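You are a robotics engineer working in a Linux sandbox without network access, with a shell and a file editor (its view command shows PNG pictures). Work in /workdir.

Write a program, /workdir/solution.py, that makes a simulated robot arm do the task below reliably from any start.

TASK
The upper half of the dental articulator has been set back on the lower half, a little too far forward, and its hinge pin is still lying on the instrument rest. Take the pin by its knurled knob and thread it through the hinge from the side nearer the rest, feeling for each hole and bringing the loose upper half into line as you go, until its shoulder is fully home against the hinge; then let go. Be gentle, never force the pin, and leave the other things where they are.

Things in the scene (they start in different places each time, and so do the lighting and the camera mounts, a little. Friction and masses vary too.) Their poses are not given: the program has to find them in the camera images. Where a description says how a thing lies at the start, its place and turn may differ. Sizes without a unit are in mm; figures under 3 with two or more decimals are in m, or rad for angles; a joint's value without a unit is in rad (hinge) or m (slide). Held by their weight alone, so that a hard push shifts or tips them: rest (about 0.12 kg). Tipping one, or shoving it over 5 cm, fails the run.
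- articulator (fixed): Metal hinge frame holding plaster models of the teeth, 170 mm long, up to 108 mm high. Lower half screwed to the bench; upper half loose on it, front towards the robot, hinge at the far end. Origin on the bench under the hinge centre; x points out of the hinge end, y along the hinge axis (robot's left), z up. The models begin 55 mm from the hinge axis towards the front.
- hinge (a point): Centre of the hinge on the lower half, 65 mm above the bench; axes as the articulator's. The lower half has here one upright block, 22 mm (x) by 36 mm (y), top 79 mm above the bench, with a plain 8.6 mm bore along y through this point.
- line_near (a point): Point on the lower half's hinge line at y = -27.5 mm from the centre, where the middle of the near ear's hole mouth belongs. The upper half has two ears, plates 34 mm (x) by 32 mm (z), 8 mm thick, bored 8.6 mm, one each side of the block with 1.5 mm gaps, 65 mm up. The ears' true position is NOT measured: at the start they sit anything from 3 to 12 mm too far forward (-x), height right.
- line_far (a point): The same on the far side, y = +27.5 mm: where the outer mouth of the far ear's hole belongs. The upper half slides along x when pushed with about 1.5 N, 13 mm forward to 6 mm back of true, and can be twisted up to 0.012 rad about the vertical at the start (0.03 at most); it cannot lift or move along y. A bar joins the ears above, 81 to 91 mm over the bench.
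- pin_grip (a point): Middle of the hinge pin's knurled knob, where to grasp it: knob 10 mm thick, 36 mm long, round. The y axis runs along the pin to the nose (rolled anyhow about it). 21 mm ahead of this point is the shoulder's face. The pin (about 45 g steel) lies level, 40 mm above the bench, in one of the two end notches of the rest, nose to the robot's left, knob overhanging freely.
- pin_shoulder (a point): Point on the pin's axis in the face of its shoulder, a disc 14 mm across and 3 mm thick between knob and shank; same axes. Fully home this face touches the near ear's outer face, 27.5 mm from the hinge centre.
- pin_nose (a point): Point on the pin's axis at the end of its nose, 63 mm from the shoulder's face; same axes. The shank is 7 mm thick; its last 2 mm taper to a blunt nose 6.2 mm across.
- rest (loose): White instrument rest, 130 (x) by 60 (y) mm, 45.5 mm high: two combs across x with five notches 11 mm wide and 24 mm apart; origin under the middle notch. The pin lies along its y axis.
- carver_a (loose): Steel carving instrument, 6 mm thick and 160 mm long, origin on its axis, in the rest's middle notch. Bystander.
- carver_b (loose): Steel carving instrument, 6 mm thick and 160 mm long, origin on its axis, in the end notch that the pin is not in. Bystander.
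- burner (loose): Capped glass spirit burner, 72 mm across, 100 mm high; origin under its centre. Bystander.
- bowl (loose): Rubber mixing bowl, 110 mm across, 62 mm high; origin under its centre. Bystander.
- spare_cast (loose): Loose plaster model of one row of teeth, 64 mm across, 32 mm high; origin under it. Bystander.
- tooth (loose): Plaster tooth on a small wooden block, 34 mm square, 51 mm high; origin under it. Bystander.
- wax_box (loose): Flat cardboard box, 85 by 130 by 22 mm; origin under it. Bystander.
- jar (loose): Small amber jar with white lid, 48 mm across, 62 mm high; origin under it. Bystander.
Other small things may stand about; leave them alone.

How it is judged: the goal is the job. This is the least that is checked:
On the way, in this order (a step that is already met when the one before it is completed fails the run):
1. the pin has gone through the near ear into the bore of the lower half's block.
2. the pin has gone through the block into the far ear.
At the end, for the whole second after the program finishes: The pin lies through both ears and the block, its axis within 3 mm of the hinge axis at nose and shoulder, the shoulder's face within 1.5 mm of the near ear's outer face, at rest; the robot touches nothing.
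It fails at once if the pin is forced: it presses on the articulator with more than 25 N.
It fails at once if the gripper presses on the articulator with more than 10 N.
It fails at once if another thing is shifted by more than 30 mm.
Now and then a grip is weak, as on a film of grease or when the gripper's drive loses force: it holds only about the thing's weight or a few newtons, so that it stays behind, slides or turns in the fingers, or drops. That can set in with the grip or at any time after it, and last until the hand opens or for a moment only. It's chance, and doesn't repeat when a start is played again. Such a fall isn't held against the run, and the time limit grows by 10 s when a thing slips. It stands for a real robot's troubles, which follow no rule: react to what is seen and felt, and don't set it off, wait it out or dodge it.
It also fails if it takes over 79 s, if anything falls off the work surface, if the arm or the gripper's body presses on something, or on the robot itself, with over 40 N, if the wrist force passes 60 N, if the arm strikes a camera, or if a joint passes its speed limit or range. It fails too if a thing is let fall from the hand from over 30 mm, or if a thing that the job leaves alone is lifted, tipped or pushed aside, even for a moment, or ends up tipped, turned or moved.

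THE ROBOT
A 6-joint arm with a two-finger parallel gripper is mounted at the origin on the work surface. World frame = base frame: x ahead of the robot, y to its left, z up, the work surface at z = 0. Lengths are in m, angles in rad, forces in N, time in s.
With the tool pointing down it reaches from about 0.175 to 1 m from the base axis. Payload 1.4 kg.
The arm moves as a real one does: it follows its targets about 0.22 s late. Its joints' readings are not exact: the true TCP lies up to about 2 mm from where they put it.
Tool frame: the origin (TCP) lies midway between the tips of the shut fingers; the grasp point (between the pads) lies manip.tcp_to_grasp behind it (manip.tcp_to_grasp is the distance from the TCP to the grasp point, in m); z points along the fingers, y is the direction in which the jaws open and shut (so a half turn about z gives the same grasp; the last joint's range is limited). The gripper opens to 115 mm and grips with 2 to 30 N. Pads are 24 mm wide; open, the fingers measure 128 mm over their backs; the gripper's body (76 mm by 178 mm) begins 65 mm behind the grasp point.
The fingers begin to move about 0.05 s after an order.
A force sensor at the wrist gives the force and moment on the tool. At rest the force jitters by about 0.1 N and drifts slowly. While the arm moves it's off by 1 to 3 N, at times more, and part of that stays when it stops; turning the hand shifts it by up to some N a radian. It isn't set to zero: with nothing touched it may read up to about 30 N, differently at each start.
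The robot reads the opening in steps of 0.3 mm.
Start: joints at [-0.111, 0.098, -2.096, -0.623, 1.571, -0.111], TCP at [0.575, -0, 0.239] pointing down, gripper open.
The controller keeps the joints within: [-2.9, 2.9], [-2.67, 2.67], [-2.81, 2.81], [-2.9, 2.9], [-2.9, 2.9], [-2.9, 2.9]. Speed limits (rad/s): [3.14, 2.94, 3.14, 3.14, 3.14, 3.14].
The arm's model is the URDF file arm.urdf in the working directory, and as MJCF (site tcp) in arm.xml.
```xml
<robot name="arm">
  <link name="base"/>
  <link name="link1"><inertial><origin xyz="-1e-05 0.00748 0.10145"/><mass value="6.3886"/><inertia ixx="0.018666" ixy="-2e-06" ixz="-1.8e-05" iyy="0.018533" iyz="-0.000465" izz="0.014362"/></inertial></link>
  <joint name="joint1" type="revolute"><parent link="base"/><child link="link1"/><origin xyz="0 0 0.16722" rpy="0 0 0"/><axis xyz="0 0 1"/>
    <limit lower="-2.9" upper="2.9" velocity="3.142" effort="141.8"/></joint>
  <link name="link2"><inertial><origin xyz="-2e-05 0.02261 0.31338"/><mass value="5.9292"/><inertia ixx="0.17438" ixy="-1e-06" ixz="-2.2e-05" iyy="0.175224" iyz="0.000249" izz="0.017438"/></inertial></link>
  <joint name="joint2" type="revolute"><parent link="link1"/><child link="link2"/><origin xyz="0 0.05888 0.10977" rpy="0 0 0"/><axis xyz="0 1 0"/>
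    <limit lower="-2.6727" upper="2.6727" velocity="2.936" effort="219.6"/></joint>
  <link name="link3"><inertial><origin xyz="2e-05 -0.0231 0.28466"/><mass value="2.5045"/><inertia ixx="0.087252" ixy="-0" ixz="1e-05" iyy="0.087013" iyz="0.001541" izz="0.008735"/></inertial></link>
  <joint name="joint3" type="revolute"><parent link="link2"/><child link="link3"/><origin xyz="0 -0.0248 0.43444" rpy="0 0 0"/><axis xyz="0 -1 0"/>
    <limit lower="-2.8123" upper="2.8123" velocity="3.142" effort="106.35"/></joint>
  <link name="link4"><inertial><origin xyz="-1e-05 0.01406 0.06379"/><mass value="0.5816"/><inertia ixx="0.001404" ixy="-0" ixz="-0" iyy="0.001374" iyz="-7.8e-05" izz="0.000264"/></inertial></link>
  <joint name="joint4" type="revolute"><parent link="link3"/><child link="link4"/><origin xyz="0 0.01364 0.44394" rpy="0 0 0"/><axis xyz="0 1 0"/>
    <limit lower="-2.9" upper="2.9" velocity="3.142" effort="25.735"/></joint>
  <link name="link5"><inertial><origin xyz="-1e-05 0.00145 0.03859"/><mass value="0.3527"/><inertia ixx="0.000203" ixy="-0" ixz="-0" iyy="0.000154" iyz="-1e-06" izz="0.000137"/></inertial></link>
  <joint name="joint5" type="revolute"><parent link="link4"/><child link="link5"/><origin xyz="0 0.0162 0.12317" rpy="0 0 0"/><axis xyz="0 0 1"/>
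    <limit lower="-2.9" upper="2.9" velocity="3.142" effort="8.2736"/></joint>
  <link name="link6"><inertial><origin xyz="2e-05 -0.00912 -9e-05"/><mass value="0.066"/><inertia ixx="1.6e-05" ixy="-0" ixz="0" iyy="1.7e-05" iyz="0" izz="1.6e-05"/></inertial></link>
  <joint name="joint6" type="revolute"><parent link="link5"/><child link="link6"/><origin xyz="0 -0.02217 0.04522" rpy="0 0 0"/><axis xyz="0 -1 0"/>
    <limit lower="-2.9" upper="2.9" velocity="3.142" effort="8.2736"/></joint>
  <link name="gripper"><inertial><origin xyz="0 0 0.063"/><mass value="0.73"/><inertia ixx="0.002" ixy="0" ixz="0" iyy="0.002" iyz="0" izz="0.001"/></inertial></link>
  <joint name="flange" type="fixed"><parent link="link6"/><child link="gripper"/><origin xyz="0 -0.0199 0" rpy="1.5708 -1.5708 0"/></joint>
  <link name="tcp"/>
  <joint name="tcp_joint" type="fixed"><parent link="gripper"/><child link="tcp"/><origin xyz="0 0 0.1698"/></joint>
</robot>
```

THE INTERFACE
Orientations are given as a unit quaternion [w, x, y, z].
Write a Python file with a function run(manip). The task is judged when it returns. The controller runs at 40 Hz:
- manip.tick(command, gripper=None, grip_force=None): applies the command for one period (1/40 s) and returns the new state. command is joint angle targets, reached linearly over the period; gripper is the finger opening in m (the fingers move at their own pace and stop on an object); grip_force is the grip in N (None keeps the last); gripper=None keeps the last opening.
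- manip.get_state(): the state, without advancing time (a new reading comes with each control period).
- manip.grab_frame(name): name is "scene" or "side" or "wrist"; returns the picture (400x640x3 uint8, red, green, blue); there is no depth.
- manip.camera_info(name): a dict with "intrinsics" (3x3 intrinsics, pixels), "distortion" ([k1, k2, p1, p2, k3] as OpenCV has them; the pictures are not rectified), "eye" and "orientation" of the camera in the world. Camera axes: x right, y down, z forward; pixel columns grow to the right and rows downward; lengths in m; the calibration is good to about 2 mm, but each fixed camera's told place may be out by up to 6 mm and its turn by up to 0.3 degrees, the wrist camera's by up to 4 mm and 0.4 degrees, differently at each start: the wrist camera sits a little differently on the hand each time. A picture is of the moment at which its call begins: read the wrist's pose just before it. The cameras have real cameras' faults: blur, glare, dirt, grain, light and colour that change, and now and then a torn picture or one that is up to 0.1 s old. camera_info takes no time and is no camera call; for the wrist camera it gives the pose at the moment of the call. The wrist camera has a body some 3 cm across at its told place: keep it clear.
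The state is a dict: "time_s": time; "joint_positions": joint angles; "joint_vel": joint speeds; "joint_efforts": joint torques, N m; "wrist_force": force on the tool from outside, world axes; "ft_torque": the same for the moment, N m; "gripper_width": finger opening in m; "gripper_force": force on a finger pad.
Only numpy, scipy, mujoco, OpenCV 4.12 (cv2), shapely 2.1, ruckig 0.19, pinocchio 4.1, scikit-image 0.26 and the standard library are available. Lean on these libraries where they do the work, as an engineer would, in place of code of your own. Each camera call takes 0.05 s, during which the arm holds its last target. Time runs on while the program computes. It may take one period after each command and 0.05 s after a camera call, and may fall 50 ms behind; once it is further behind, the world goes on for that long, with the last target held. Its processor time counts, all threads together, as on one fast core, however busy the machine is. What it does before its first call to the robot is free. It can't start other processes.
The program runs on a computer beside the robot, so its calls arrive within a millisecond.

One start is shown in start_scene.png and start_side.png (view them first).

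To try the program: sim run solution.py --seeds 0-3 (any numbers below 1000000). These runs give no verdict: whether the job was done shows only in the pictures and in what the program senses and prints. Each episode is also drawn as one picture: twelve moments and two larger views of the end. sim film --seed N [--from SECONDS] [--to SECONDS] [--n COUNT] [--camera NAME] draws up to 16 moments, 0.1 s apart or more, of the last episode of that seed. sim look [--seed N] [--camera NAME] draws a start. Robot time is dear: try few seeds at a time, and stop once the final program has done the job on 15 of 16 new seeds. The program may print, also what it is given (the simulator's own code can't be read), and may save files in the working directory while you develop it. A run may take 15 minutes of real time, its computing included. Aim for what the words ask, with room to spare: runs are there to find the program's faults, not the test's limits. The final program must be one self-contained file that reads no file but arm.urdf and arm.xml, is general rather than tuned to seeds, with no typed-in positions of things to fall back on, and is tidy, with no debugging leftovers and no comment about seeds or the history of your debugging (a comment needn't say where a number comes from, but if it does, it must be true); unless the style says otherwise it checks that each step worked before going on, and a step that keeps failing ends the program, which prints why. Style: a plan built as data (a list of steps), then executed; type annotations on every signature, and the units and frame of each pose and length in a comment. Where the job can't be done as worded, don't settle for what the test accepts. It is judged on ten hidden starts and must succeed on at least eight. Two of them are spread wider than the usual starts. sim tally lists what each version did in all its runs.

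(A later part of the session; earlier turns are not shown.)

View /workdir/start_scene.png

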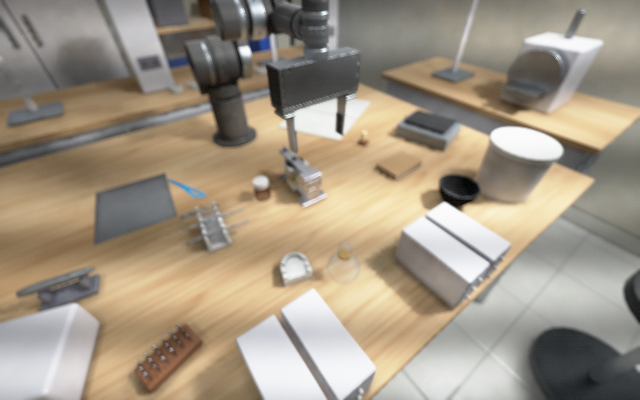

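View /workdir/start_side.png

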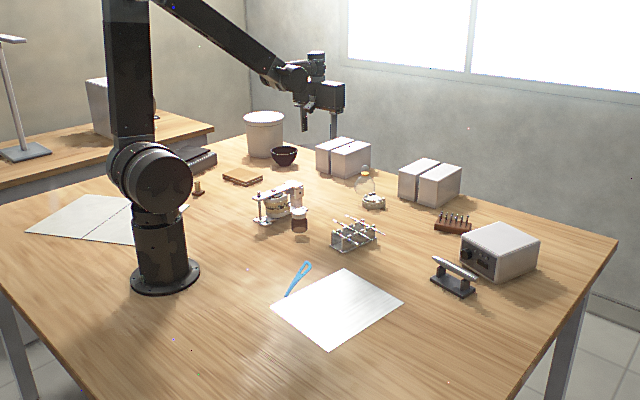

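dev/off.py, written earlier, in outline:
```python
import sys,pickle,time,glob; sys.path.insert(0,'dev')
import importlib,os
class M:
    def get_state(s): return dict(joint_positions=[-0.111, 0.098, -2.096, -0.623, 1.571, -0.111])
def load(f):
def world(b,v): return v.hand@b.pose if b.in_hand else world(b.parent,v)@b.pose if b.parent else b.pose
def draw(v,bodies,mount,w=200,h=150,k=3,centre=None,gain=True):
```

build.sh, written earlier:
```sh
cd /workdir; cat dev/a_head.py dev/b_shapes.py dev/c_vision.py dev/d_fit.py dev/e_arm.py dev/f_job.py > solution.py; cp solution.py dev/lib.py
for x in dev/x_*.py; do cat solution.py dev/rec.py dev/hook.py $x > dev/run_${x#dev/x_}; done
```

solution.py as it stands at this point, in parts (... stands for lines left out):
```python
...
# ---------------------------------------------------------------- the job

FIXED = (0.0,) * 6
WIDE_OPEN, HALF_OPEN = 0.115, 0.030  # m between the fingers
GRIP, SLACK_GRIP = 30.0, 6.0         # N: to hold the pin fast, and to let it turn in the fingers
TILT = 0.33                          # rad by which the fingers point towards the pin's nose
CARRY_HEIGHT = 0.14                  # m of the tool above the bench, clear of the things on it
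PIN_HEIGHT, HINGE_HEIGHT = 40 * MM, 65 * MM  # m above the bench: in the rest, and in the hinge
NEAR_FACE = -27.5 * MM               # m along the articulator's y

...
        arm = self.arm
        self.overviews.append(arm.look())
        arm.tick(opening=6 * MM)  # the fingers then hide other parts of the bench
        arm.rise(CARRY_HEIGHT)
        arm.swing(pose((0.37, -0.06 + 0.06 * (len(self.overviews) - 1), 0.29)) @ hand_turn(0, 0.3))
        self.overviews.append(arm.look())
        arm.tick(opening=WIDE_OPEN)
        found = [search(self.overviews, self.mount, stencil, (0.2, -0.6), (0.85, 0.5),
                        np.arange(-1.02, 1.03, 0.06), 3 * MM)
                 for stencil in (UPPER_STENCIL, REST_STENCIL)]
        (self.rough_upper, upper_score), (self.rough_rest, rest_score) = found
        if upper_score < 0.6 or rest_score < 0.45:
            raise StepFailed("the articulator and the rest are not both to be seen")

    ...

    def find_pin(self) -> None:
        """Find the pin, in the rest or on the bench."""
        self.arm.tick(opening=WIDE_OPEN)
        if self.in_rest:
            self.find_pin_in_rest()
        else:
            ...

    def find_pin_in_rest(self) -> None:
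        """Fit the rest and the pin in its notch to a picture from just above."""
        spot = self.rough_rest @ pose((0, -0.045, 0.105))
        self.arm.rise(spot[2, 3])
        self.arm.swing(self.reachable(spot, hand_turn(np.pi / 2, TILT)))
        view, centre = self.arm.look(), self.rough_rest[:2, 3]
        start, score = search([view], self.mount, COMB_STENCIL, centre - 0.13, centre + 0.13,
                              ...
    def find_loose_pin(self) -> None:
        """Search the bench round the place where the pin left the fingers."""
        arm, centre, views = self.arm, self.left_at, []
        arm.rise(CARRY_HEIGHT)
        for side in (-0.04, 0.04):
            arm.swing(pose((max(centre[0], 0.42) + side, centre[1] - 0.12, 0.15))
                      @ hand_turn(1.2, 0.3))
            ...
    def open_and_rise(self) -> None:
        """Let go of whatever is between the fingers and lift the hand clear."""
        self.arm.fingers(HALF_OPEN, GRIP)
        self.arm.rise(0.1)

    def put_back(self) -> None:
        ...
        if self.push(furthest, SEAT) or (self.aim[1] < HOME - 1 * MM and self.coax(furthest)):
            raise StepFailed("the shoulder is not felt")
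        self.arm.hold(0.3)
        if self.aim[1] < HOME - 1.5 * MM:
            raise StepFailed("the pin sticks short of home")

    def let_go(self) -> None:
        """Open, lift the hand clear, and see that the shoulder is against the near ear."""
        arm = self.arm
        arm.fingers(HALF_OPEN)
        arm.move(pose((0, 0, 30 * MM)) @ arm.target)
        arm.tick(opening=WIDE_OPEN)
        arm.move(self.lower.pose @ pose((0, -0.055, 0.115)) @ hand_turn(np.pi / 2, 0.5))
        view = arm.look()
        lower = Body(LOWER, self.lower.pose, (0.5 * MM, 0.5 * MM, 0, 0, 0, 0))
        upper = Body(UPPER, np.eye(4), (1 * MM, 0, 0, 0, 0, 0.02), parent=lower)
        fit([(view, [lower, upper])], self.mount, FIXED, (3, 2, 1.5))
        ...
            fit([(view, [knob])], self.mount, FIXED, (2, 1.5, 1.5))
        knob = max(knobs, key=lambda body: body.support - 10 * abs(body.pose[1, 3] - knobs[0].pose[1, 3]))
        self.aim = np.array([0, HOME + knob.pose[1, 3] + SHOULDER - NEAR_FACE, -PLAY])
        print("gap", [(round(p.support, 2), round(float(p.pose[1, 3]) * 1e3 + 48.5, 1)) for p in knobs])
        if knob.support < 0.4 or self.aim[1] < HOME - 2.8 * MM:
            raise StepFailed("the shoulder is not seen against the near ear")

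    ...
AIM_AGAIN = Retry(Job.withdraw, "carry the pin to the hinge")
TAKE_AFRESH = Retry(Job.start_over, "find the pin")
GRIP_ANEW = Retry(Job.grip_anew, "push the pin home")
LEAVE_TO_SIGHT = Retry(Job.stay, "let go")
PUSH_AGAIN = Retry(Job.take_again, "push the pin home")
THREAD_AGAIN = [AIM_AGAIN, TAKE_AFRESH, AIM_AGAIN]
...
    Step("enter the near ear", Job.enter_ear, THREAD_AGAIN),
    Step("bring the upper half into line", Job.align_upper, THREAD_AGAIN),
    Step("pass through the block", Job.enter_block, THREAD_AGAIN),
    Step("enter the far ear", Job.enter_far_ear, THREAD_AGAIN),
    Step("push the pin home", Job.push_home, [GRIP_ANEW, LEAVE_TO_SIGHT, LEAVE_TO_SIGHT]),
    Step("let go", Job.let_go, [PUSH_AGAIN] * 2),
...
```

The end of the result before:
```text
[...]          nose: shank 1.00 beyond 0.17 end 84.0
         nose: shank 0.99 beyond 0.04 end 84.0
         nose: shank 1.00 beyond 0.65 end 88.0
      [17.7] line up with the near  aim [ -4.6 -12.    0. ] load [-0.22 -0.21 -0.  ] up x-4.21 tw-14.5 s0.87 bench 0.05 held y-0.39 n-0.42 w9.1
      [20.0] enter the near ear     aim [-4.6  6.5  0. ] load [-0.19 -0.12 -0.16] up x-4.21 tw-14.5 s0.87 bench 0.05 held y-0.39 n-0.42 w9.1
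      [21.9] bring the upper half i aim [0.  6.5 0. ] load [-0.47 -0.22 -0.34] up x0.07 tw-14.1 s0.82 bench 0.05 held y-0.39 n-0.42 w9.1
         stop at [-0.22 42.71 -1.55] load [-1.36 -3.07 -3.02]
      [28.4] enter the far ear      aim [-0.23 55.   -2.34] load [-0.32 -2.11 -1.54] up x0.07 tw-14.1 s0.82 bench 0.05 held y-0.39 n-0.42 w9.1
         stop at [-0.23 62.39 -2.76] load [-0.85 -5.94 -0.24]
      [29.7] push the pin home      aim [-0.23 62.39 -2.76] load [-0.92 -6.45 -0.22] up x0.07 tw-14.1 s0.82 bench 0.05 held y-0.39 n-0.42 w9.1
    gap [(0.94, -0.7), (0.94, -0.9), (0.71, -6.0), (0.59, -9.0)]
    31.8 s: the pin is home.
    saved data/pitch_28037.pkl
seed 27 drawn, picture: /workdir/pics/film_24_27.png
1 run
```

```bash
cd /workdir; python - <<'E'
def between(s,a,b,new):
    i=s.index(a); k=s.index(b,i); return s[:i]+new+s[k:]
s=open('dev/f_job.py').read()
s=s.replace("0.115, 0.030","0.115, 0.024")
s=s.replace('''CARRY_HEIGHT = 0.14                  # m of the tool above the bench, clear of the things on it
''','''LOOK_HEIGHT = 0.12                   # m of the tool above the bench, clear of the things on it
CARRY_HEIGHT = 0.14                  # m, the same with a pin that may swing nose down
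''')
s=s.replace('''        arm.rise(CARRY_HEIGHT)
        arm.swing(pose((0.37, -0.06 + 0.06 * (len(self.overviews) - 1), 0.29)) @ hand_turn(0, 0.3))
''','''        side = -0.06 + 0.05 * (len(self.overviews) - 1)  # m, world y: each new try looks from elsewhere
        arm.swing(pose((0.37, side, 0.29)) @ hand_turn(0, 0.3))
''')
s=s.replace("if upper_score < 0.6 or rest_score < 0.45:","if upper_score < 0.6 or rest_score < (0.6 if len(self.overviews) == 2 else 0.45):")
s=s.replace('''        self.arm.tick(opening=WIDE_OPEN)
        if self.in_rest:''','''        self.arm.rise(LOOK_HEIGHT)
        self.arm.tick(opening=WIDE_OPEN)
        if self.in_rest:''')
s=s.replace("pose((0, -0.045, 0.105))","pose((0, -0.045, LOOK_HEIGHT))").replace("        self.arm.rise(spot[2, 3])\n","")
s=s.replace("self.arm.rise(0.1)","self.arm.rise(LOOK_HEIGHT)")
s=s.replace('''        arm.move(pose((0, 0, 30 * MM)) @ arm.target)
        arm.tick(opening=WIDE_OPEN)
        arm.move(self.lower.pose @ pose((0, -0.055, 0.115)) @ hand_turn(np.pi / 2, 0.5))
''','''        arm.move(pose((0, 0, 30 * MM)) @ arm.target)
        arm.move(self.lower.pose @ pose((0, -0.055, LOOK_HEIGHT)) @ hand_turn(np.pi / 2, 0.5))
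        arm.settle(3 * MM)
        arm.fingers(WIDE_OPEN)
''')
s=between(s,'        print("gap"','        if knob.support','')
s=s.replace('''LEAVE_TO_SIGHT = ''','''GRIP_AND_FEEL_AGAIN = Retry(Job.grip_anew, "enter the far ear")
LEAVE_TO_SIGHT = ''').replace("Job.enter_far_ear, THREAD_AGAIN","Job.enter_far_ear, [GRIP_AND_FEEL_AGAIN, AIM_AGAIN, TAKE_AFRESH]")
s=s.replace('''        if self.aim[1] < HOME - 1.5 * MM:
            raise StepFailed("the pin sticks short of home")
''','''        if self.aim[1] < HOME - 1.5 * MM:
            raise StepFailed("the pin sticks short of home")
        print(f"The shoulder is felt with {-self.load()[1]:.1f} N at a depth of {self.aim[1] / MM:.1f} mm.")
''')
open('dev/f_job.py','w').write(s)
E
bash dev/build.sh; sed -n '/the job$/,$p' solution.py
cat > dev/t12.py <<'E'
from off import *
for f in sorted(glob.glob('data/*_*.pkl')):
    V,_=load(f)
    if len(V)<2: continue
    print(f,[round(search(V[:2],I,st,(.2,-.6),(.85,.5),np.arange(-1.02,1.03,.06),.003)[1],2) for st in (UPPER_STENCIL,REST_STENCIL)], 'false',round(search(V[:2],I,REST_STENCIL,(.66,-.6),(.85,.5),np.arange(-1.02,1.03,.06),.003)[1],2),round(search(V[:2],I,REST_STENCIL,(.2,-.08),(.85,.5),np.arange(-1.02,1.03,.06),.003)[1],2))
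E
python dev/t12.py
```

```text
# ---------------------------------------------------------------- the job

FIXED = (0.0,) * 6
WIDE_OPEN, HALF_OPEN = 0.115, 0.024  # m between the fingers
GRIP, SLACK_GRIP = 30.0, 6.0         # N: to hold the pin fast, and to let it turn in the fingers
TILT = 0.33                          # rad by which the fingers point towards the pin's nose
LOOK_HEIGHT = 0.12                   # m of the tool above the bench, clear of the things on it
CARRY_HEIGHT = 0.14                  # m, the same with a pin that may swing nose down
PIN_HEIGHT, HINGE_HEIGHT = 40 * MM, 65 * MM  # m above the bench: in the rest, and in the hinge
NEAR_FACE = -27.5 * MM               # m along the articulator's y

# The nose's place at the hinge is an "aim": (x, depth, z) in m, in the articulator's axes, from
# the point where the hinge line meets the near ear's outer face. These are depths:
STAND_OFF, IN_EAR, BLOCK_FACE, IN_BLOCK = -12 * MM, 6.5 * MM, 9.5 * MM, 42 * MM
FAR_FACE, IN_FAR_EAR, HOME = 47 * MM, 55 * MM, 63 * MM
PLAY = 0.8 * MM                      # m by which the pin can move sideways in a hole
CREEP, CRUISE = 0.005, 0.012         # m/s along the hinge: close to a face, and elsewhere
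TOUCH, SEAT = 3.0, 5.0               # N on the pin: what counts as contact, and as fully home
DRAG_LIMIT = 6.0                     # N, the most for moving the upper half

# Where to feel for each hole in turn: (x, z) in mm from where it is expected.
EAR_TRIES = [(0, 0), (0, 1.6), (0, -1.6), (1.5, 0.8), (-1.5, 0.8), (1.5, -0.8), (-1.5, -0.8),
             (0, 3.2), (0, -3.2)]
BLOCK_TRIES = [(0, 0), (1.3, 0), (-1.3, 0), (0, 1), (0, -1), (2.6, 0), (-2.6, 0)]
FAR_TRIES = [(0, 0), (-2, 0), (2, 0), (-2, 0), (0, 1), (0, -1)]


def level(frame: Array, height: float) -> Array:
    """A pose with the place and heading of frame, upright and at a height (m, world)."""
    return pose((*frame[:2, 3], height), (0, 0, heading(frame)))


def greyness(view: View, mount: Array, pin: Array, across: Array, along: Array) -> Array:
    """Greyness seen over a pin's pose at a grid of its x and y (m); one row for each x."""
    grid = np.array([[(x, y, 2.5 * MM) for y in along] for x in across])
    return sample(view.layers, view.pixels(apply(inverse(view.camera @ mount) @ pin, grid)))[..., 2]


def knob_excess(view: View, mount: Array, pin: Array) -> float:
    """How much wider (m) the grey is at the knob of a pin at that pose than along its shank."""
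    across = np.arange(-10, 10.1, 0.5) * MM
    knob, shank = (greyness(view, mount, pin, across, np.arange(*span) * MM).mean(1)
                   for span in ((-14, 21), (45, 80)))
    rises = [row - (row[:4].mean() + row[-4:].mean()) / 2 for row in (knob, shank)]
    widths = [rise.sum() / max(rise.max(), 0.1) * 0.5 * MM for rise in rises]
    return float(widths[0] - widths[1])


def nose_is_off(view: View, mount: Array, pin: Array) -> bool:
    """Whether the grey shank, seen against the bench, ends short of where a pin at that pose would."""
    along = np.arange(28, 96, 0.25) * MM  # m along the pin
    grey = greyness(view, mount, pin, np.array([-1.5, 0, 1.5]) * MM, along).mean(0)
    shank, beyond = np.percentile(grey[along < NOSE], 90), np.median(grey[along > NOSE + 5 * MM])
    if shank - beyond < 0.25:  # all bench, or else a grey background that tells nothing
        return bool(shank < 0.55)
    end = along[grey > (shank + beyond) / 2].max()
    return bool(end < NOSE - 2.3 * MM)


class Job:
    """The steps of the plan, and what they have found out so far."""

    def __init__(self, manip: Any) -> None:
        self.arm = Arm(manip)
        # m from the fingertips to the pin's axis: short, so that they pass over low things
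        self.pad_depth = float(manip.tcp_to_grasp) - 3 * MM
        self.mount = np.eye(4)           # the wrist camera's true pose in its told frame
        self.overviews: list[View] = []
        self.rough_upper = np.eye(4)     # poses as the overviews show them
        self.rough_rest = np.eye(4)
        self.bench = 0.0                 # m, the bench's height as the arm's joints put it
        self.lower = Body(LOWER, np.eye(4), FIXED)
        self.upper = Body(UPPER, np.eye(4), FIXED, parent=self.lower)
        self.pin = np.eye(4)             # the pin's pose where it lies
        self.in_rest = True
        self.left_at: Array | None = None  # m, world x and y: where the pin last left the fingers
        self.missed_ear = False
        self.held = np.eye(4)            # the pin's pose in the tool frame
        self.aim = np.zeros(3)           # m, the nose's target at the hinge
        self.zero = np.zeros(3)          # N, world axes: the wrist force with nothing touched

    # ---- finding things

    def survey(self) -> None:
        """Find the articulator and the rest roughly, from high above."""
        arm = self.arm
        self.overviews.append(arm.look())
        arm.tick(opening=6 * MM)  # the fingers then hide other parts of the bench
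        side = -0.06 + 0.05 * (len(self.overviews) - 1)  # m, world y: each new try looks from elsewhere
        arm.swing(pose((0.37, side, 0.29)) @ hand_turn(0, 0.3))
        self.overviews.append(arm.look())
        arm.tick(opening=WIDE_OPEN)
        found = [search(self.overviews, self.mount, stencil, (0.2, -0.6), (0.85, 0.5),
                        np.arange(-1.02, 1.03, 0.06), 3 * MM)
                 for stencil in (UPPER_STENCIL, REST_STENCIL)]
        (self.rough_upper, upper_score), (self.rough_rest, rest_score) = found
        if upper_score < 0.6 or rest_score < (0.6 if len(self.overviews) == 2 else 0.45):
            raise StepFailed("the articulator and the rest are not both to be seen")

    def measure_articulator(self) -> None:
        """Fit both halves, and the camera's mount, to pictures from behind and from the near side."""
        views = list(self.overviews)
        for position, yaw, tilt in (((0.015, 0, 0.155), 0, -0.25),  # m, rad; articulator's frame
                                    ((-0.03, -0.075, 0.135), np.pi / 2, 0.7)):
            self.arm.swing(self.rough_upper @ pose(position) @ hand_turn(yaw, tilt))
            views.append(self.arm.look())
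        centre = self.rough_upper[:2, 3]
        start, _ = search(views[-2:], self.mount, UPPER_STENCIL, centre - (0.21, 0.17),
                          centre + (0.12, 0.17),
                          heading(self.rough_upper) + np.arange(-0.1, 0.11, 0.025), 1.5 * MM)
        upper = Body(UPPER, start, (5 * MM, 5 * MM, 1 * MM, 0.002, 0.002, 0.05))
        mount = fit([(view, [upper]) for view in views], np.eye(4), MOUNT_SLACK)
        fits = []
        for forward in (4 * MM, 7.5 * MM, 11 * MM):
            top = Body(UPPER, upper.pose, upper.slack)
            base = Body(LOWER, pose((forward, 0, 0)), (4 * MM, 0.3 * MM, 0, 0, 0, 0.007), parent=top)
            fitted = fit([(view, [top, base]) for view in views], mount, MOUNT_SLACK, (3, 2, 1.5, 1.5))
            fits.append((base, fitted))
        lower, mount = max(fits, key=lambda item: item[0].support)
        if min(lower.support, lower.parent.support) < 0.6:
            raise StepFailed("the articulator's outline does not fit the pictures")
        self.mount, self.bench = mount, float(lower.parent.pose[2, 3])
        self.lower.pose = level(lower.parent.pose @ lower.pose, self.bench)
        self.upper.pose = inverse(lower.pose)

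    def find_pin(self) -> None:
        """Find the pin, in the rest or on the bench."""
        self.arm.rise(LOOK_HEIGHT)
        self.arm.tick(opening=WIDE_OPEN)
        if self.in_rest:
            self.find_pin_in_rest()
        else:
            self.find_loose_pin()

    def find_pin_in_rest(self) -> None:
        """Fit the rest and the pin in its notch to a picture from just above."""
        spot = self.rough_rest @ pose((0, -0.045, LOOK_HEIGHT))
        self.arm.swing(self.reachable(spot, hand_turn(np.pi / 2, TILT)))
        view, centre = self.arm.look(), self.rough_rest[:2, 3]
        start, score = search([view], self.mount, COMB_STENCIL, centre - 0.13, centre + 0.13,
                              heading(self.rough_rest) + np.arange(-0.21, 0.22, 0.03), 1.25 * MM)
        rest = Body(REST, level(start, self.bench), (2 * MM, 2 * MM, 1 * MM, 0, 0, 0.02))
        fit([(view, [rest])], self.mount, FIXED, (3, 2, 1.5, 1.5))
        if score < 0.55 or rest.support < 0.55:
            raise StepFailed("the rest's outline does not fit the picture")
        self.rough_rest = level(rest.pose, 0)
        start, score = search([view], self.mount, PIN_IN_REST_STENCIL, centre - 0.14, centre + 0.14,
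                              [heading(rest.pose)], 1.25 * MM)
        pin = Body(PIN, level(start, rest.pose[2, 3] + PIN_HEIGHT), (1 * MM, 2 * MM, 0, 0, 0, 0.015))
        fit([(view, [pin])], self.mount, FIXED, (3, 2, 1.5, 1.5))
        x, y, _ = apply(inverse(rest.pose), pin.pose[:3, 3])
        if score < 0.55 or pin.support < 0.35 or abs(abs(x) - 48 * MM) > 4 * MM or y > -42 * MM:
            raise StepFailed("the pin is not in an end notch of the rest")
        self.pin = level(pin.pose, self.bench + PIN_HEIGHT)

    def find_loose_pin(self) -> None:
        """Search the bench round the place where the pin left the fingers."""
        arm, centre, views = self.arm, self.left_at, []
        arm.rise(CARRY_HEIGHT)
        for side in (-0.04, 0.04):
            arm.swing(pose((max(centre[0], 0.42) + side, centre[1] - 0.12, 0.15))
                      @ hand_turn(1.2, 0.3))
            views.append(arm.look())
        start, score = search(views, self.mount, PIN_ON_BENCH_STENCIL, centre - 0.24, centre + 0.24,
                              np.arange(-np.pi, np.pi, 0.06), 2 * MM)
        if score < 0.6:
            raise StepFailed("the pin is nowhere to be seen on the bench")
        pins = []
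        for way in (np.eye(4), pose((0, 66 * MM, 0), (0, 0, np.pi))):  # as found, and end for end
            lying = level(start @ way, self.bench + 8.2 * MM) @ pose(turn=(-0.057, 0, 0))  # nose down
            pins.append(Body(PIN, lying, (2 * MM, 3 * MM, 0, 0, 0, 0.04)))
            fit([(view, pins[-1:]) for view in views], self.mount, FIXED, (4, 3, 2, 1.5, 1.5))
        pin = max(pins, key=lambda body: sum(knob_excess(view, self.mount, body.pose) for view in views))
        if pin.support < 0.35:
            raise StepFailed("the pin does not lie flat on the bench")
        self.pin = pin.pose

    def look_elsewhere(self) -> None:
        """A pin that has been in the fingers may be in the rest or on the bench: try the other."""
        if self.left_at is not None:
            self.in_rest = not self.in_rest

    # ---- holding the pin

    def clears_articulator(self, tool: Array) -> bool:
        """Whether the gripper's body and the camera keep off the articulator at a tool pose."""
        rim = [(x, y, -76) for x in (-38, 0, 38) for y in np.linspace(-89, 89, 13)] + [(82, 0, -130)]
        points = apply(inverse(self.lower.pose @ self.upper.pose) @ tool, np.array(rim) * MM)[:, None]
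        low, high = UPPER.solids[..., 0] - 6 * MM, UPPER.solids[..., 1] + 6 * MM
        low[:, 2] = 0
        return not ((points > low) & (points < high)).all(2).any()

    def reachable(self, frame: Array, hand: Array) -> Array:
        """The tool at pose hand in frame, leant about frame's y only as far as it must be."""
        for lean in (0, 0.1, -0.1, 0.2, -0.2, 0.3, -0.3, 0.4, -0.4, 0.5, -0.5):
            tool = frame @ pose(turn=(0, lean, 0)) @ hand
            joints = self.arm.solve(tool)
            if joints is not None and abs(joints[5]) < 2.85 and self.clears_articulator(tool):
                return tool
        raise StepFailed("the hand cannot be brought to the pin")

    def grasp(self) -> None:
        """Close the fingers on the knob, the hand tilted so that the camera sees the nose aslant."""
        arm = self.arm
        tilt, depth = (TILT, self.pad_depth) if self.in_rest else (TILT / 2, 5.5 * MM)
        hand = hand_turn(np.pi / 2, tilt) @ pose((0, 0, depth))  # the tool in the pin's frame
        tool = self.reachable(self.pin, hand)
        arm.tick(opening=HALF_OPEN)
        if not self.in_rest:
            arm.swing(pose((0, 0, CARRY_HEIGHT)) @ tool)
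        arm.move(pose((0, 0, 25 * MM)) @ tool)
        pin = Body(PIN, self.pin, (1 * MM, 1 * MM, 0, 0, 0, 0.01))
        fit([(arm.look(), [pin])], self.mount, FIXED, (3, 2, 1.5))
        if pin.support < 0.3:
            raise StepFailed("the pin is not where it was")
        tool = pin.pose @ inverse(self.pin) @ tool
        self.pin, self.left_at = pin.pose, pin.pose[:2, 3]
        if not arm.probe(tool, 0.02, 4.0):
            if self.in_rest or arm.tool[2, 3] > tool[2, 3] + 3 * MM:
                raise StepFailed("the fingers met something on the way down to the knob")
            arm.move(pose((0, 0, 0.7 * MM)) @ arm.target)
        arm.settle()
        arm.fingers(0.0, GRIP)
        if not KNOB_WIDTHS[0] < arm.opening < KNOB_WIDTHS[1]:
            raise StepFailed("the fingers did not close on the knob")
        self.held = inverse(hand)
        self.held[::2, 3] = apply(inverse(arm.tool), self.pin[:3, 3])[::2]  # centred by the jaws

    def check_grip(self, view: View) -> None:
        """Make sure that the pin is held firmly and as it was, and correct its sideways pose."""
        if not KNOB_WIDTHS[0] < view.opening < KNOB_WIDTHS[1]:
            raise StepFailed("the fingers are no longer on the knob")
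        if self.arm.state["gripper_force"] < GRIP / 3:
            raise StepFailed("the grip is weak")
        pin = Body(PIN, self.held, (0.5 * MM, 0, 0, 0, 0, 0.003), in_hand=True)
        fit([(view, [pin])], self.mount, FIXED, (2, 1.5, 1.5))
        if nose_is_off(view, self.mount, view.hand @ pin.pose):
            raise StepFailed("the pin has slipped in the fingers")
        self.held = pin.pose

    def lift(self) -> None:
        """Raise the pin a little and see that it has come along."""
        self.arm.move(pose((0, 0, 10 * MM)) @ self.arm.target)
        self.check_grip(self.arm.look())

    def carry(self) -> None:
        """Bring the pin above the hinge's near side, to where the bench shows behind its nose."""
        above = self.tool_at(np.array([26 * MM, STAND_OFF, 0]))
        above[2, 3] = CARRY_HEIGHT
        self.arm.rise(CARRY_HEIGHT)
        self.arm.swing(above)
        self.check_grip(self.arm.look())

    def open_and_rise(self) -> None:
        """Let go of whatever is between the fingers and lift the hand clear."""
        self.arm.fingers(HALF_OPEN, GRIP)
        self.arm.rise(LOOK_HEIGHT)

    def put_back(self) -> None:
        """Lower the pin to where it was picked up, and let go."""
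        if self.arm.opening > KNOB_WIDTHS[0]:
            self.arm.probe(pose((0, 0, -9.5 * MM)) @ self.arm.target, 0.015, 4.0)
        self.open_and_rise()

    def free_spot(self) -> Array:
        """A place close by (m, world x and y) with bare bench for a pin along y and for the hand."""
        cell = 4 * MM
< truncated 79 characters >5, 0.4, cell), [0.0]))
        plans = np.array([plan_view([view], self.mount, grid) for view in self.overviews])
        edges = np.linalg.norm(plans[..., :2], axis=3)
        taken = ((edges > 0.55) | (plans[..., 2] > 0.5)).mean(0, dtype=np.float32)
        cost = (30 * cv2.blur(taken, (27, 45)) + 6 * cv2.blur(taken, (61, 55))
                + np.linalg.norm(grid - self.arm.target[:3, 3], axis=2))
        x, y = grid[..., 0], grid[..., 1]
        in_reach, near_side = (x > 0.42) & (x < 0.65) & (y > -0.35), y < self.lower.pose[1, 3] - 0.13
        cost[~(in_reach & near_side)] = np.inf
        return grid[np.unravel_index(cost.argmin(), cost.shape)][:2]

    def lay_down(self) -> None:
        """Lay a slipping pin on bare bench, so that it can be taken afresh."""
        arm = self.arm
        arm.rise(CARRY_HEIGHT)
        if arm.opening > 5 * MM:
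            # The hand backs away as it sinks, which swings a hanging pin up level.
            end = pose((*(self.free_spot() - (0, 0.035)), self.bench + 8 * MM)) @ hand_turn(np.pi / 2, TILT)
            arm.swing(pose((0, 0.075, CARRY_HEIGHT)) @ end)
            arm.move(pose((0, 0.075, 0.08)) @ end)
            arm.settle(2 * MM)
            if not arm.probe(end, 0.033, 4.0):
                arm.fingers(0.0, SLACK_GRIP)
                arm.probe(end, 0.025, 8.0)
        self.left_at, self.in_rest = arm.last_on_knob[:2], False
        self.open_and_rise()

    # ---- threading

    def tool_at(self, aim: Array) -> Array:
        """Tool pose that puts the nose at an aim.

        When the nose is forward of the hinge line the knob stays close to it, so that the fingers
        need no more room than they will at the end."""
        slant = np.arcsin(max(-2.5 * MM - aim[0], 0) / NOSE)
        nose = pose(aim + (0, NEAR_FACE, HINGE_HEIGHT), (0, 0, slant))
        return self.lower.pose @ nose @ pose((0, -NOSE, 0)) @ inverse(self.held)

    def nose(self) -> Array:
        """Where the joints put the nose, as an aim."""
        tip = apply(inverse(self.lower.pose) @ self.arm.tool @ self.held, (0, NOSE, 0))
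        return tip - (0, NEAR_FACE, HINGE_HEIGHT)

    def load(self) -> Array:
        """Force on the pin (N, articulator's axes)."""
        return (self.arm.force - self.zero) @ self.lower.pose[:3, :3]

    def glide(self, goal: Array, speed: float, limit: float) -> bool:
        """Move the nose straight to an aim at speed m/s; stop with False if resisted by limit N."""
        way = goal - self.aim
        length = float(np.linalg.norm(way))
        if length < 0.05 * MM:
            return True
        start, direction = self.aim, way / length
        for done in np.arange(0, length + 0.25 * speed, speed * PERIOD):
            self.aim = start + direction * min(done + speed * PERIOD, length)
            self.arm.tick(self.tool_at(self.aim))
            if -self.load() @ direction > limit:
                self.aim = self.aim + direction * ((self.nose() - self.aim) @ direction)
                self.arm.tick(self.tool_at(self.aim))
                return False
        return True

    def push(self, depth: float, limit: float = TOUCH) -> bool:
        """Advance the nose to a depth (m), giving way to side forces; False if limit N stops it."""
        faces = np.array([0, BLOCK_FACE, FAR_FACE, HOME])
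        waited = 0.0
        while waited < 0.25:
            past = self.aim[1] - faces
            speed = CREEP if ((past > -1.5 * MM) & (past < 3.5 * MM)).any() else CRUISE
            load = self.load()
            if -load[1] > limit or np.linalg.norm(load) > 3 * TOUCH:
                self.aim[1] = min(self.aim[1], self.nose()[1])
                self.arm.tick(self.tool_at(self.aim))
                return False
            self.aim[::2] += (load - np.clip(load, -0.9, 0.9))[::2] * 0.6 * MM * PERIOD
            self.aim[1] = min(self.aim[1] + speed * PERIOD, depth)
            waited += PERIOD * (self.aim[1] >= depth)
            self.arm.tick(self.tool_at(self.aim))
        return True

    def coax(self, depth: float) -> bool:
        """Push on to a depth (m) with a slack grip, which lets a pin that binds turn into line."""
        self.arm.fingers(0.0, SLACK_GRIP)
        arrived = self.push(depth, SEAT)
        self.arm.fingers(0.0, GRIP)
        return arrived

    def feel_for(self, hole: str, face: float, tries: Sequence[Sequence[float]], depth: float) -> None:
        """Tap about a face (depth in m) at tries (mm) until the nose goes in and on to depth (m)."""
        centre = self.aim.copy()
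        for x, z in tries:
            self.glide(np.array([centre[0] + x * MM, self.aim[1], centre[2] + z * MM]), CREEP, 4.0)
            if self.push(depth):
                return
            if abs(self.aim[1] - face - 1.5 * MM) > 3 * MM and self.aim[1] > 0 and self.coax(depth):
                return
            self.glide(self.aim - (0, 2 * MM, 0), CRUISE, 3 * TOUCH)
            self.arm.hold(0.1)
            if -self.load()[1] > TOUCH / 2:  # clear of the face, so this is the sensor's drift
                self.zero = self.zero + self.lower.pose[:3, 1] * self.load()[1]
        raise StepFailed(f"the nose does not find {hole}")

    def line_up(self) -> None:
        """Hold the nose before the near ear, and correct the aim from a picture of both."""
        self.aim = np.array([self.upper.pose[0, 3], STAND_OFF, 0])
        self.arm.move(self.tool_at(self.aim), 0.08)
        view = self.arm.look()
        self.check_grip(view)
        self.lower.slack = (0.4 * MM, 0.7 * MM, 0, 0, 0, 0.002)
        self.upper.slack = (1 * MM, 0, 0, 0, 0, 0.005)
        pin = Body(PIN, self.held, FIXED, in_hand=True)
        fit([(view, [self.lower, self.upper, pin])], self.mount, FIXED, (3, 2, 1.5, 1.5))
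        if self.upper.support < 0.35:
            raise StepFailed("the upper half is not where it was")
        self.aim[0] = apply(self.upper.pose, (0, NEAR_FACE, 0))[0]
        self.arm.move(self.tool_at(self.aim))
        self.zero = self.arm.hold(0.2)

    def enter_ear(self) -> None:
        """Feel the nose into the near ear, stopping short of the block.

        A miss is most likely due to a slip, so the first one has the grip checked before any search."""
        tries = EAR_TRIES if self.missed_ear else EAR_TRIES[:1]
        self.missed_ear = True
        self.feel_for("the near ear's hole", 0, tries, IN_EAR)
        if abs(self.aim[2]) > PLAY:  # the hole's height is known, so the pin is askew in the fingers
            self.held = self.held @ pose(turn=(-self.aim[2] / NOSE, 0, 0))
            self.aim[2] = 0
            self.arm.move(self.tool_at(self.aim))

    def see_upper(self, expected: float) -> float:
        """Refit the upper half, which is still in its place or at x = expected; gives its x (m)."""
        view, guesses = self.arm.look(), []
        for x in (expected, self.upper.pose[0, 3]):
            guess = Body(UPPER, self.upper.pose.copy(), (2 * MM, 0, 0, 0, 0, 0.02), parent=self.lower)
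            guess.pose[0, 3] = x
            fit([(view, [guess])], self.mount, FIXED, (4, 3, 2, 1.5))
            guesses.append(guess)
        self.upper = max(guesses, key=lambda body: body.support)
        return float(self.upper.pose[0, 3])

    def align_upper(self) -> None:
        """Draw the upper half back with the nose until its ears straddle the hinge line evenly."""
        goal = 1.25 * PLAY
        for _ in range(3):
            if not self.glide(np.array([goal, *self.aim[1:]]), 0.008, DRAG_LIMIT):
                raise StepFailed("the upper half does not slide")
            error = self.see_upper(0.0)
            if error < -2.5 * MM:
                raise StepFailed("the upper half has not followed the pin")
            if error > -0.45 * MM:
                break
            goal = min(goal - error, 3 * MM)
        self.glide(np.array([0, *self.aim[1:]]), CREEP, DRAG_LIMIT)

    def enter_block(self) -> None:
        """Feel the nose into the block's bore and nearly through it."""
        self.feel_for("the block's bore", BLOCK_FACE, BLOCK_TRIES, IN_BLOCK)

    def enter_far_ear(self) -> None:
        """Feel the nose into the far ear; a try against the bore's wall also shifts the near ear."""
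        self.feel_for("the far ear's hole", FAR_FACE, FAR_TRIES, IN_FAR_EAR)

    def push_home(self) -> None:
        """Advance until the shoulder is felt on the near ear."""
        furthest = HOME + 4.5 * MM  # in a weak grip the pin slides back until its shoulder meets the pads
        if self.push(furthest, SEAT) or (self.aim[1] < HOME - 1 * MM and self.coax(furthest)):
            raise StepFailed("the shoulder is not felt")
        self.arm.hold(0.3)
        if self.aim[1] < HOME - 1.5 * MM:
            raise StepFailed("the pin sticks short of home")
        print(f"The shoulder is felt with {-self.load()[1]:.1f} N at a depth of {self.aim[1] / MM:.1f} mm.")

    def let_go(self) -> None:
        """Open, lift the hand clear, and see that the shoulder is against the near ear."""
        arm = self.arm
        arm.fingers(HALF_OPEN)
        arm.move(pose((0, 0, 30 * MM)) @ arm.target)
        arm.move(self.lower.pose @ pose((0, -0.055, LOOK_HEIGHT)) @ hand_turn(np.pi / 2, 0.5))
        arm.settle(3 * MM)
        arm.fingers(WIDE_OPEN)
        view = arm.look()
        lower = Body(LOWER, self.lower.pose, (0.5 * MM, 0.5 * MM, 0, 0, 0, 0))
        upper = Body(UPPER, np.eye(4), (1 * MM, 0, 0, 0, 0, 0.02), parent=lower)
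        fit([(view, [lower, upper])], self.mount, FIXED, (3, 2, 1.5))
        knobs = [Body(KNOB, pose((0, NEAR_FACE - SHOULDER - gap, HINGE_HEIGHT - PLAY)),
                      (1 * MM, 2 * MM, 0, 0, 0, 0.01), parent=lower) for gap in np.arange(0, 10, 3) * MM]
        for knob in knobs:
            fit([(view, [knob])], self.mount, FIXED, (2, 1.5, 1.5))
        knob = max(knobs, key=lambda body: body.support - 10 * abs(body.pose[1, 3] - knobs[0].pose[1, 3]))
        self.aim = np.array([0, HOME + knob.pose[1, 3] + SHOULDER - NEAR_FACE, -PLAY])
        if knob.support < 0.4 or self.aim[1] < HOME - 2.8 * MM:
            raise StepFailed("the shoulder is not seen against the near ear")

    def take_again(self) -> None:
        """Close the fingers on the knob of the pin as it lies in the hinge."""
        arm = self.arm
        self.held = inverse(hand_turn(np.pi / 2, TILT) @ pose((0, 0, self.pad_depth)))
        self.aim[1] = min(self.aim[1], HOME)
        arm.fingers(HALF_OPEN)
        arm.move(pose((0, 0, 30 * MM)) @ self.tool_at(self.aim))
        arm.settle()
        arm.probe(self.tool_at(self.aim), 0.02, 4.0)
        arm.settle()
        self.zero = arm.hold(0.2)
        arm.fingers(0.0, GRIP)

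    def grip_anew(self) -> None:
        """Open and close the fingers while the hinge carries the pin."""
        self.arm.fingers(HALF_OPEN)
        self.zero = self.arm.hold(0.2)
        self.arm.fingers(0.0, GRIP)

    def withdraw(self) -> None:
        """Draw the pin out of the hinge."""
        self.glide(np.array([self.aim[0], STAND_OFF, self.aim[2]]), 0.02, 4 * TOUCH)

    def start_over(self) -> None:
        """Draw the pin out and lay it down."""
        self.withdraw()
        self.lay_down()

    def stay(self) -> None:
        """Nothing to undo."""


# ---------------------------------------------------------------- the plan

@dataclass(frozen=True)
class Retry:
    """What to do after a failure, and the name of the step to go on from."""
    undo: Callable[[Job], None]
    resume: str


@dataclass(frozen=True)
class Step:
    """An action that raises StepFailed unless it worked, and what to do after each failure in turn."""
    name: str
    action: Callable[[Job], None]
    retries: Sequence[Retry]


SURVEY_AGAIN = Retry(Job.stay, "survey the bench")
LOOK_AGAIN = Retry(Job.stay, "find the pin")
LOOK_ELSEWHERE = Retry(Job.look_elsewhere, "find the pin")
OPEN_AGAIN = Retry(Job.open_and_rise, "find the pin")
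PUT_BACK = Retry(Job.put_back, "find the pin")
LAY_DOWN = Retry(Job.lay_down, "find the pin")
AIM_AGAIN = Retry(Job.withdraw, "carry the pin to the hinge")
TAKE_AFRESH = Retry(Job.start_over, "find the pin")
GRIP_ANEW = Retry(Job.grip_anew, "push the pin home")
GRIP_AND_FEEL_AGAIN = Retry(Job.grip_anew, "enter the far ear")
LEAVE_TO_SIGHT = Retry(Job.stay, "let go")
PUSH_AGAIN = Retry(Job.take_again, "push the pin home")
THREAD_AGAIN = [AIM_AGAIN, TAKE_AFRESH, AIM_AGAIN]

PLAN = [
    Step("survey the bench", Job.survey, [SURVEY_AGAIN] * 2),
    Step("measure the articulator", Job.measure_articulator, [SURVEY_AGAIN] * 2),
    Step("find the pin", Job.find_pin, [LOOK_ELSEWHERE, LOOK_ELSEWHERE, LOOK_AGAIN]),
    Step("grasp the knob", Job.grasp, [OPEN_AGAIN] * 3),
    Step("lift the pin", Job.lift, [PUT_BACK] * 3),
    Step("carry the pin to the hinge", Job.carry, [LAY_DOWN] * 2),
    Step("line up with the near ear", Job.line_up, THREAD_AGAIN),
    Step("enter the near ear", Job.enter_ear, THREAD_AGAIN),
    Step("bring the upper half into line", Job.align_upper, THREAD_AGAIN),
    Step("pass through the block", Job.enter_block, THREAD_AGAIN),
    Step("enter the far ear", Job.enter_far_ear, [GRIP_AND_FEEL_AGAIN, AIM_AGAIN, TAKE_AFRESH]),
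    Step("push the pin home", Job.push_home, [GRIP_ANEW, LEAVE_TO_SIGHT, LEAVE_TO_SIGHT]),
    Step("let go", Job.let_go, [PUSH_AGAIN] * 2),
]


def run(manip: Any) -> None:
    """Carry out PLAN, going back as each step says when it fails."""
    job = Job(manip)
    names = [step.name for step in PLAN]
    retries = [iter(step.retries) for step in PLAN]
    index = 0
    while index < len(PLAN):
        try:
            PLAN[index].action(job)
            index += 1
        except StepFailed as failure:
            print(f"{job.arm.state['time_s']:.1f} s: could not {names[index]}: {failure}")
            retry = next(retries[index], None)
            if retry is None:
                print("Giving up: this step keeps failing.")
                return
            try:
                retry.undo(job)
            except StepFailed as second:
                print(f"Giving up: no way back, {second}.")
                return
            index = names.index(retry.resume)
    print(f"{job.arm.state['time_s']:.1f} s: the pin is home.")
data/aim_52396.pkl [0.94, 0.72] false 0.31 0.38
data/drop_48918.pkl [1.16, 0.61] false 0.42 0.48
data/drop_54250.pkl [1.0, 0.79] false 0.33 0.5
data/p2_14575.pkl [1.05, 0.71] false 0.38 0.5
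data/p2_17440.pkl [1.02, 0.72] false 0.32 0.47
data/p2_23461.pkl [1.09, 0.76] false 0.43 0.51
data/pitch_28037.pkl [1.14, 0.83] false 0.36 0.5
data/w_14278.pkl [1.05, 0.71] false 0.38 0.5
data/w_18502.pkl [1.02, 0.71] false 0.33 0.47
data/w_23419.pkl [1.09, 0.76] false 0.43 0.51
data/w_3735.pkl [1.02, 0.72] false 0.45 0.47
data/w_40370.pkl [1.09, 0.83] false 0.42 0.52
data/w_53170.pkl [1.1, 0.73] false 0.41 0.53
data/w_54720.pkl [1.03, 0.67] false 0.33 0.45
data/w_71961.pkl [1.09, 0.81] false 0.37 0.49
data/weak_69193.pkl [1.01, 0.73] false 0.35 0.51
```

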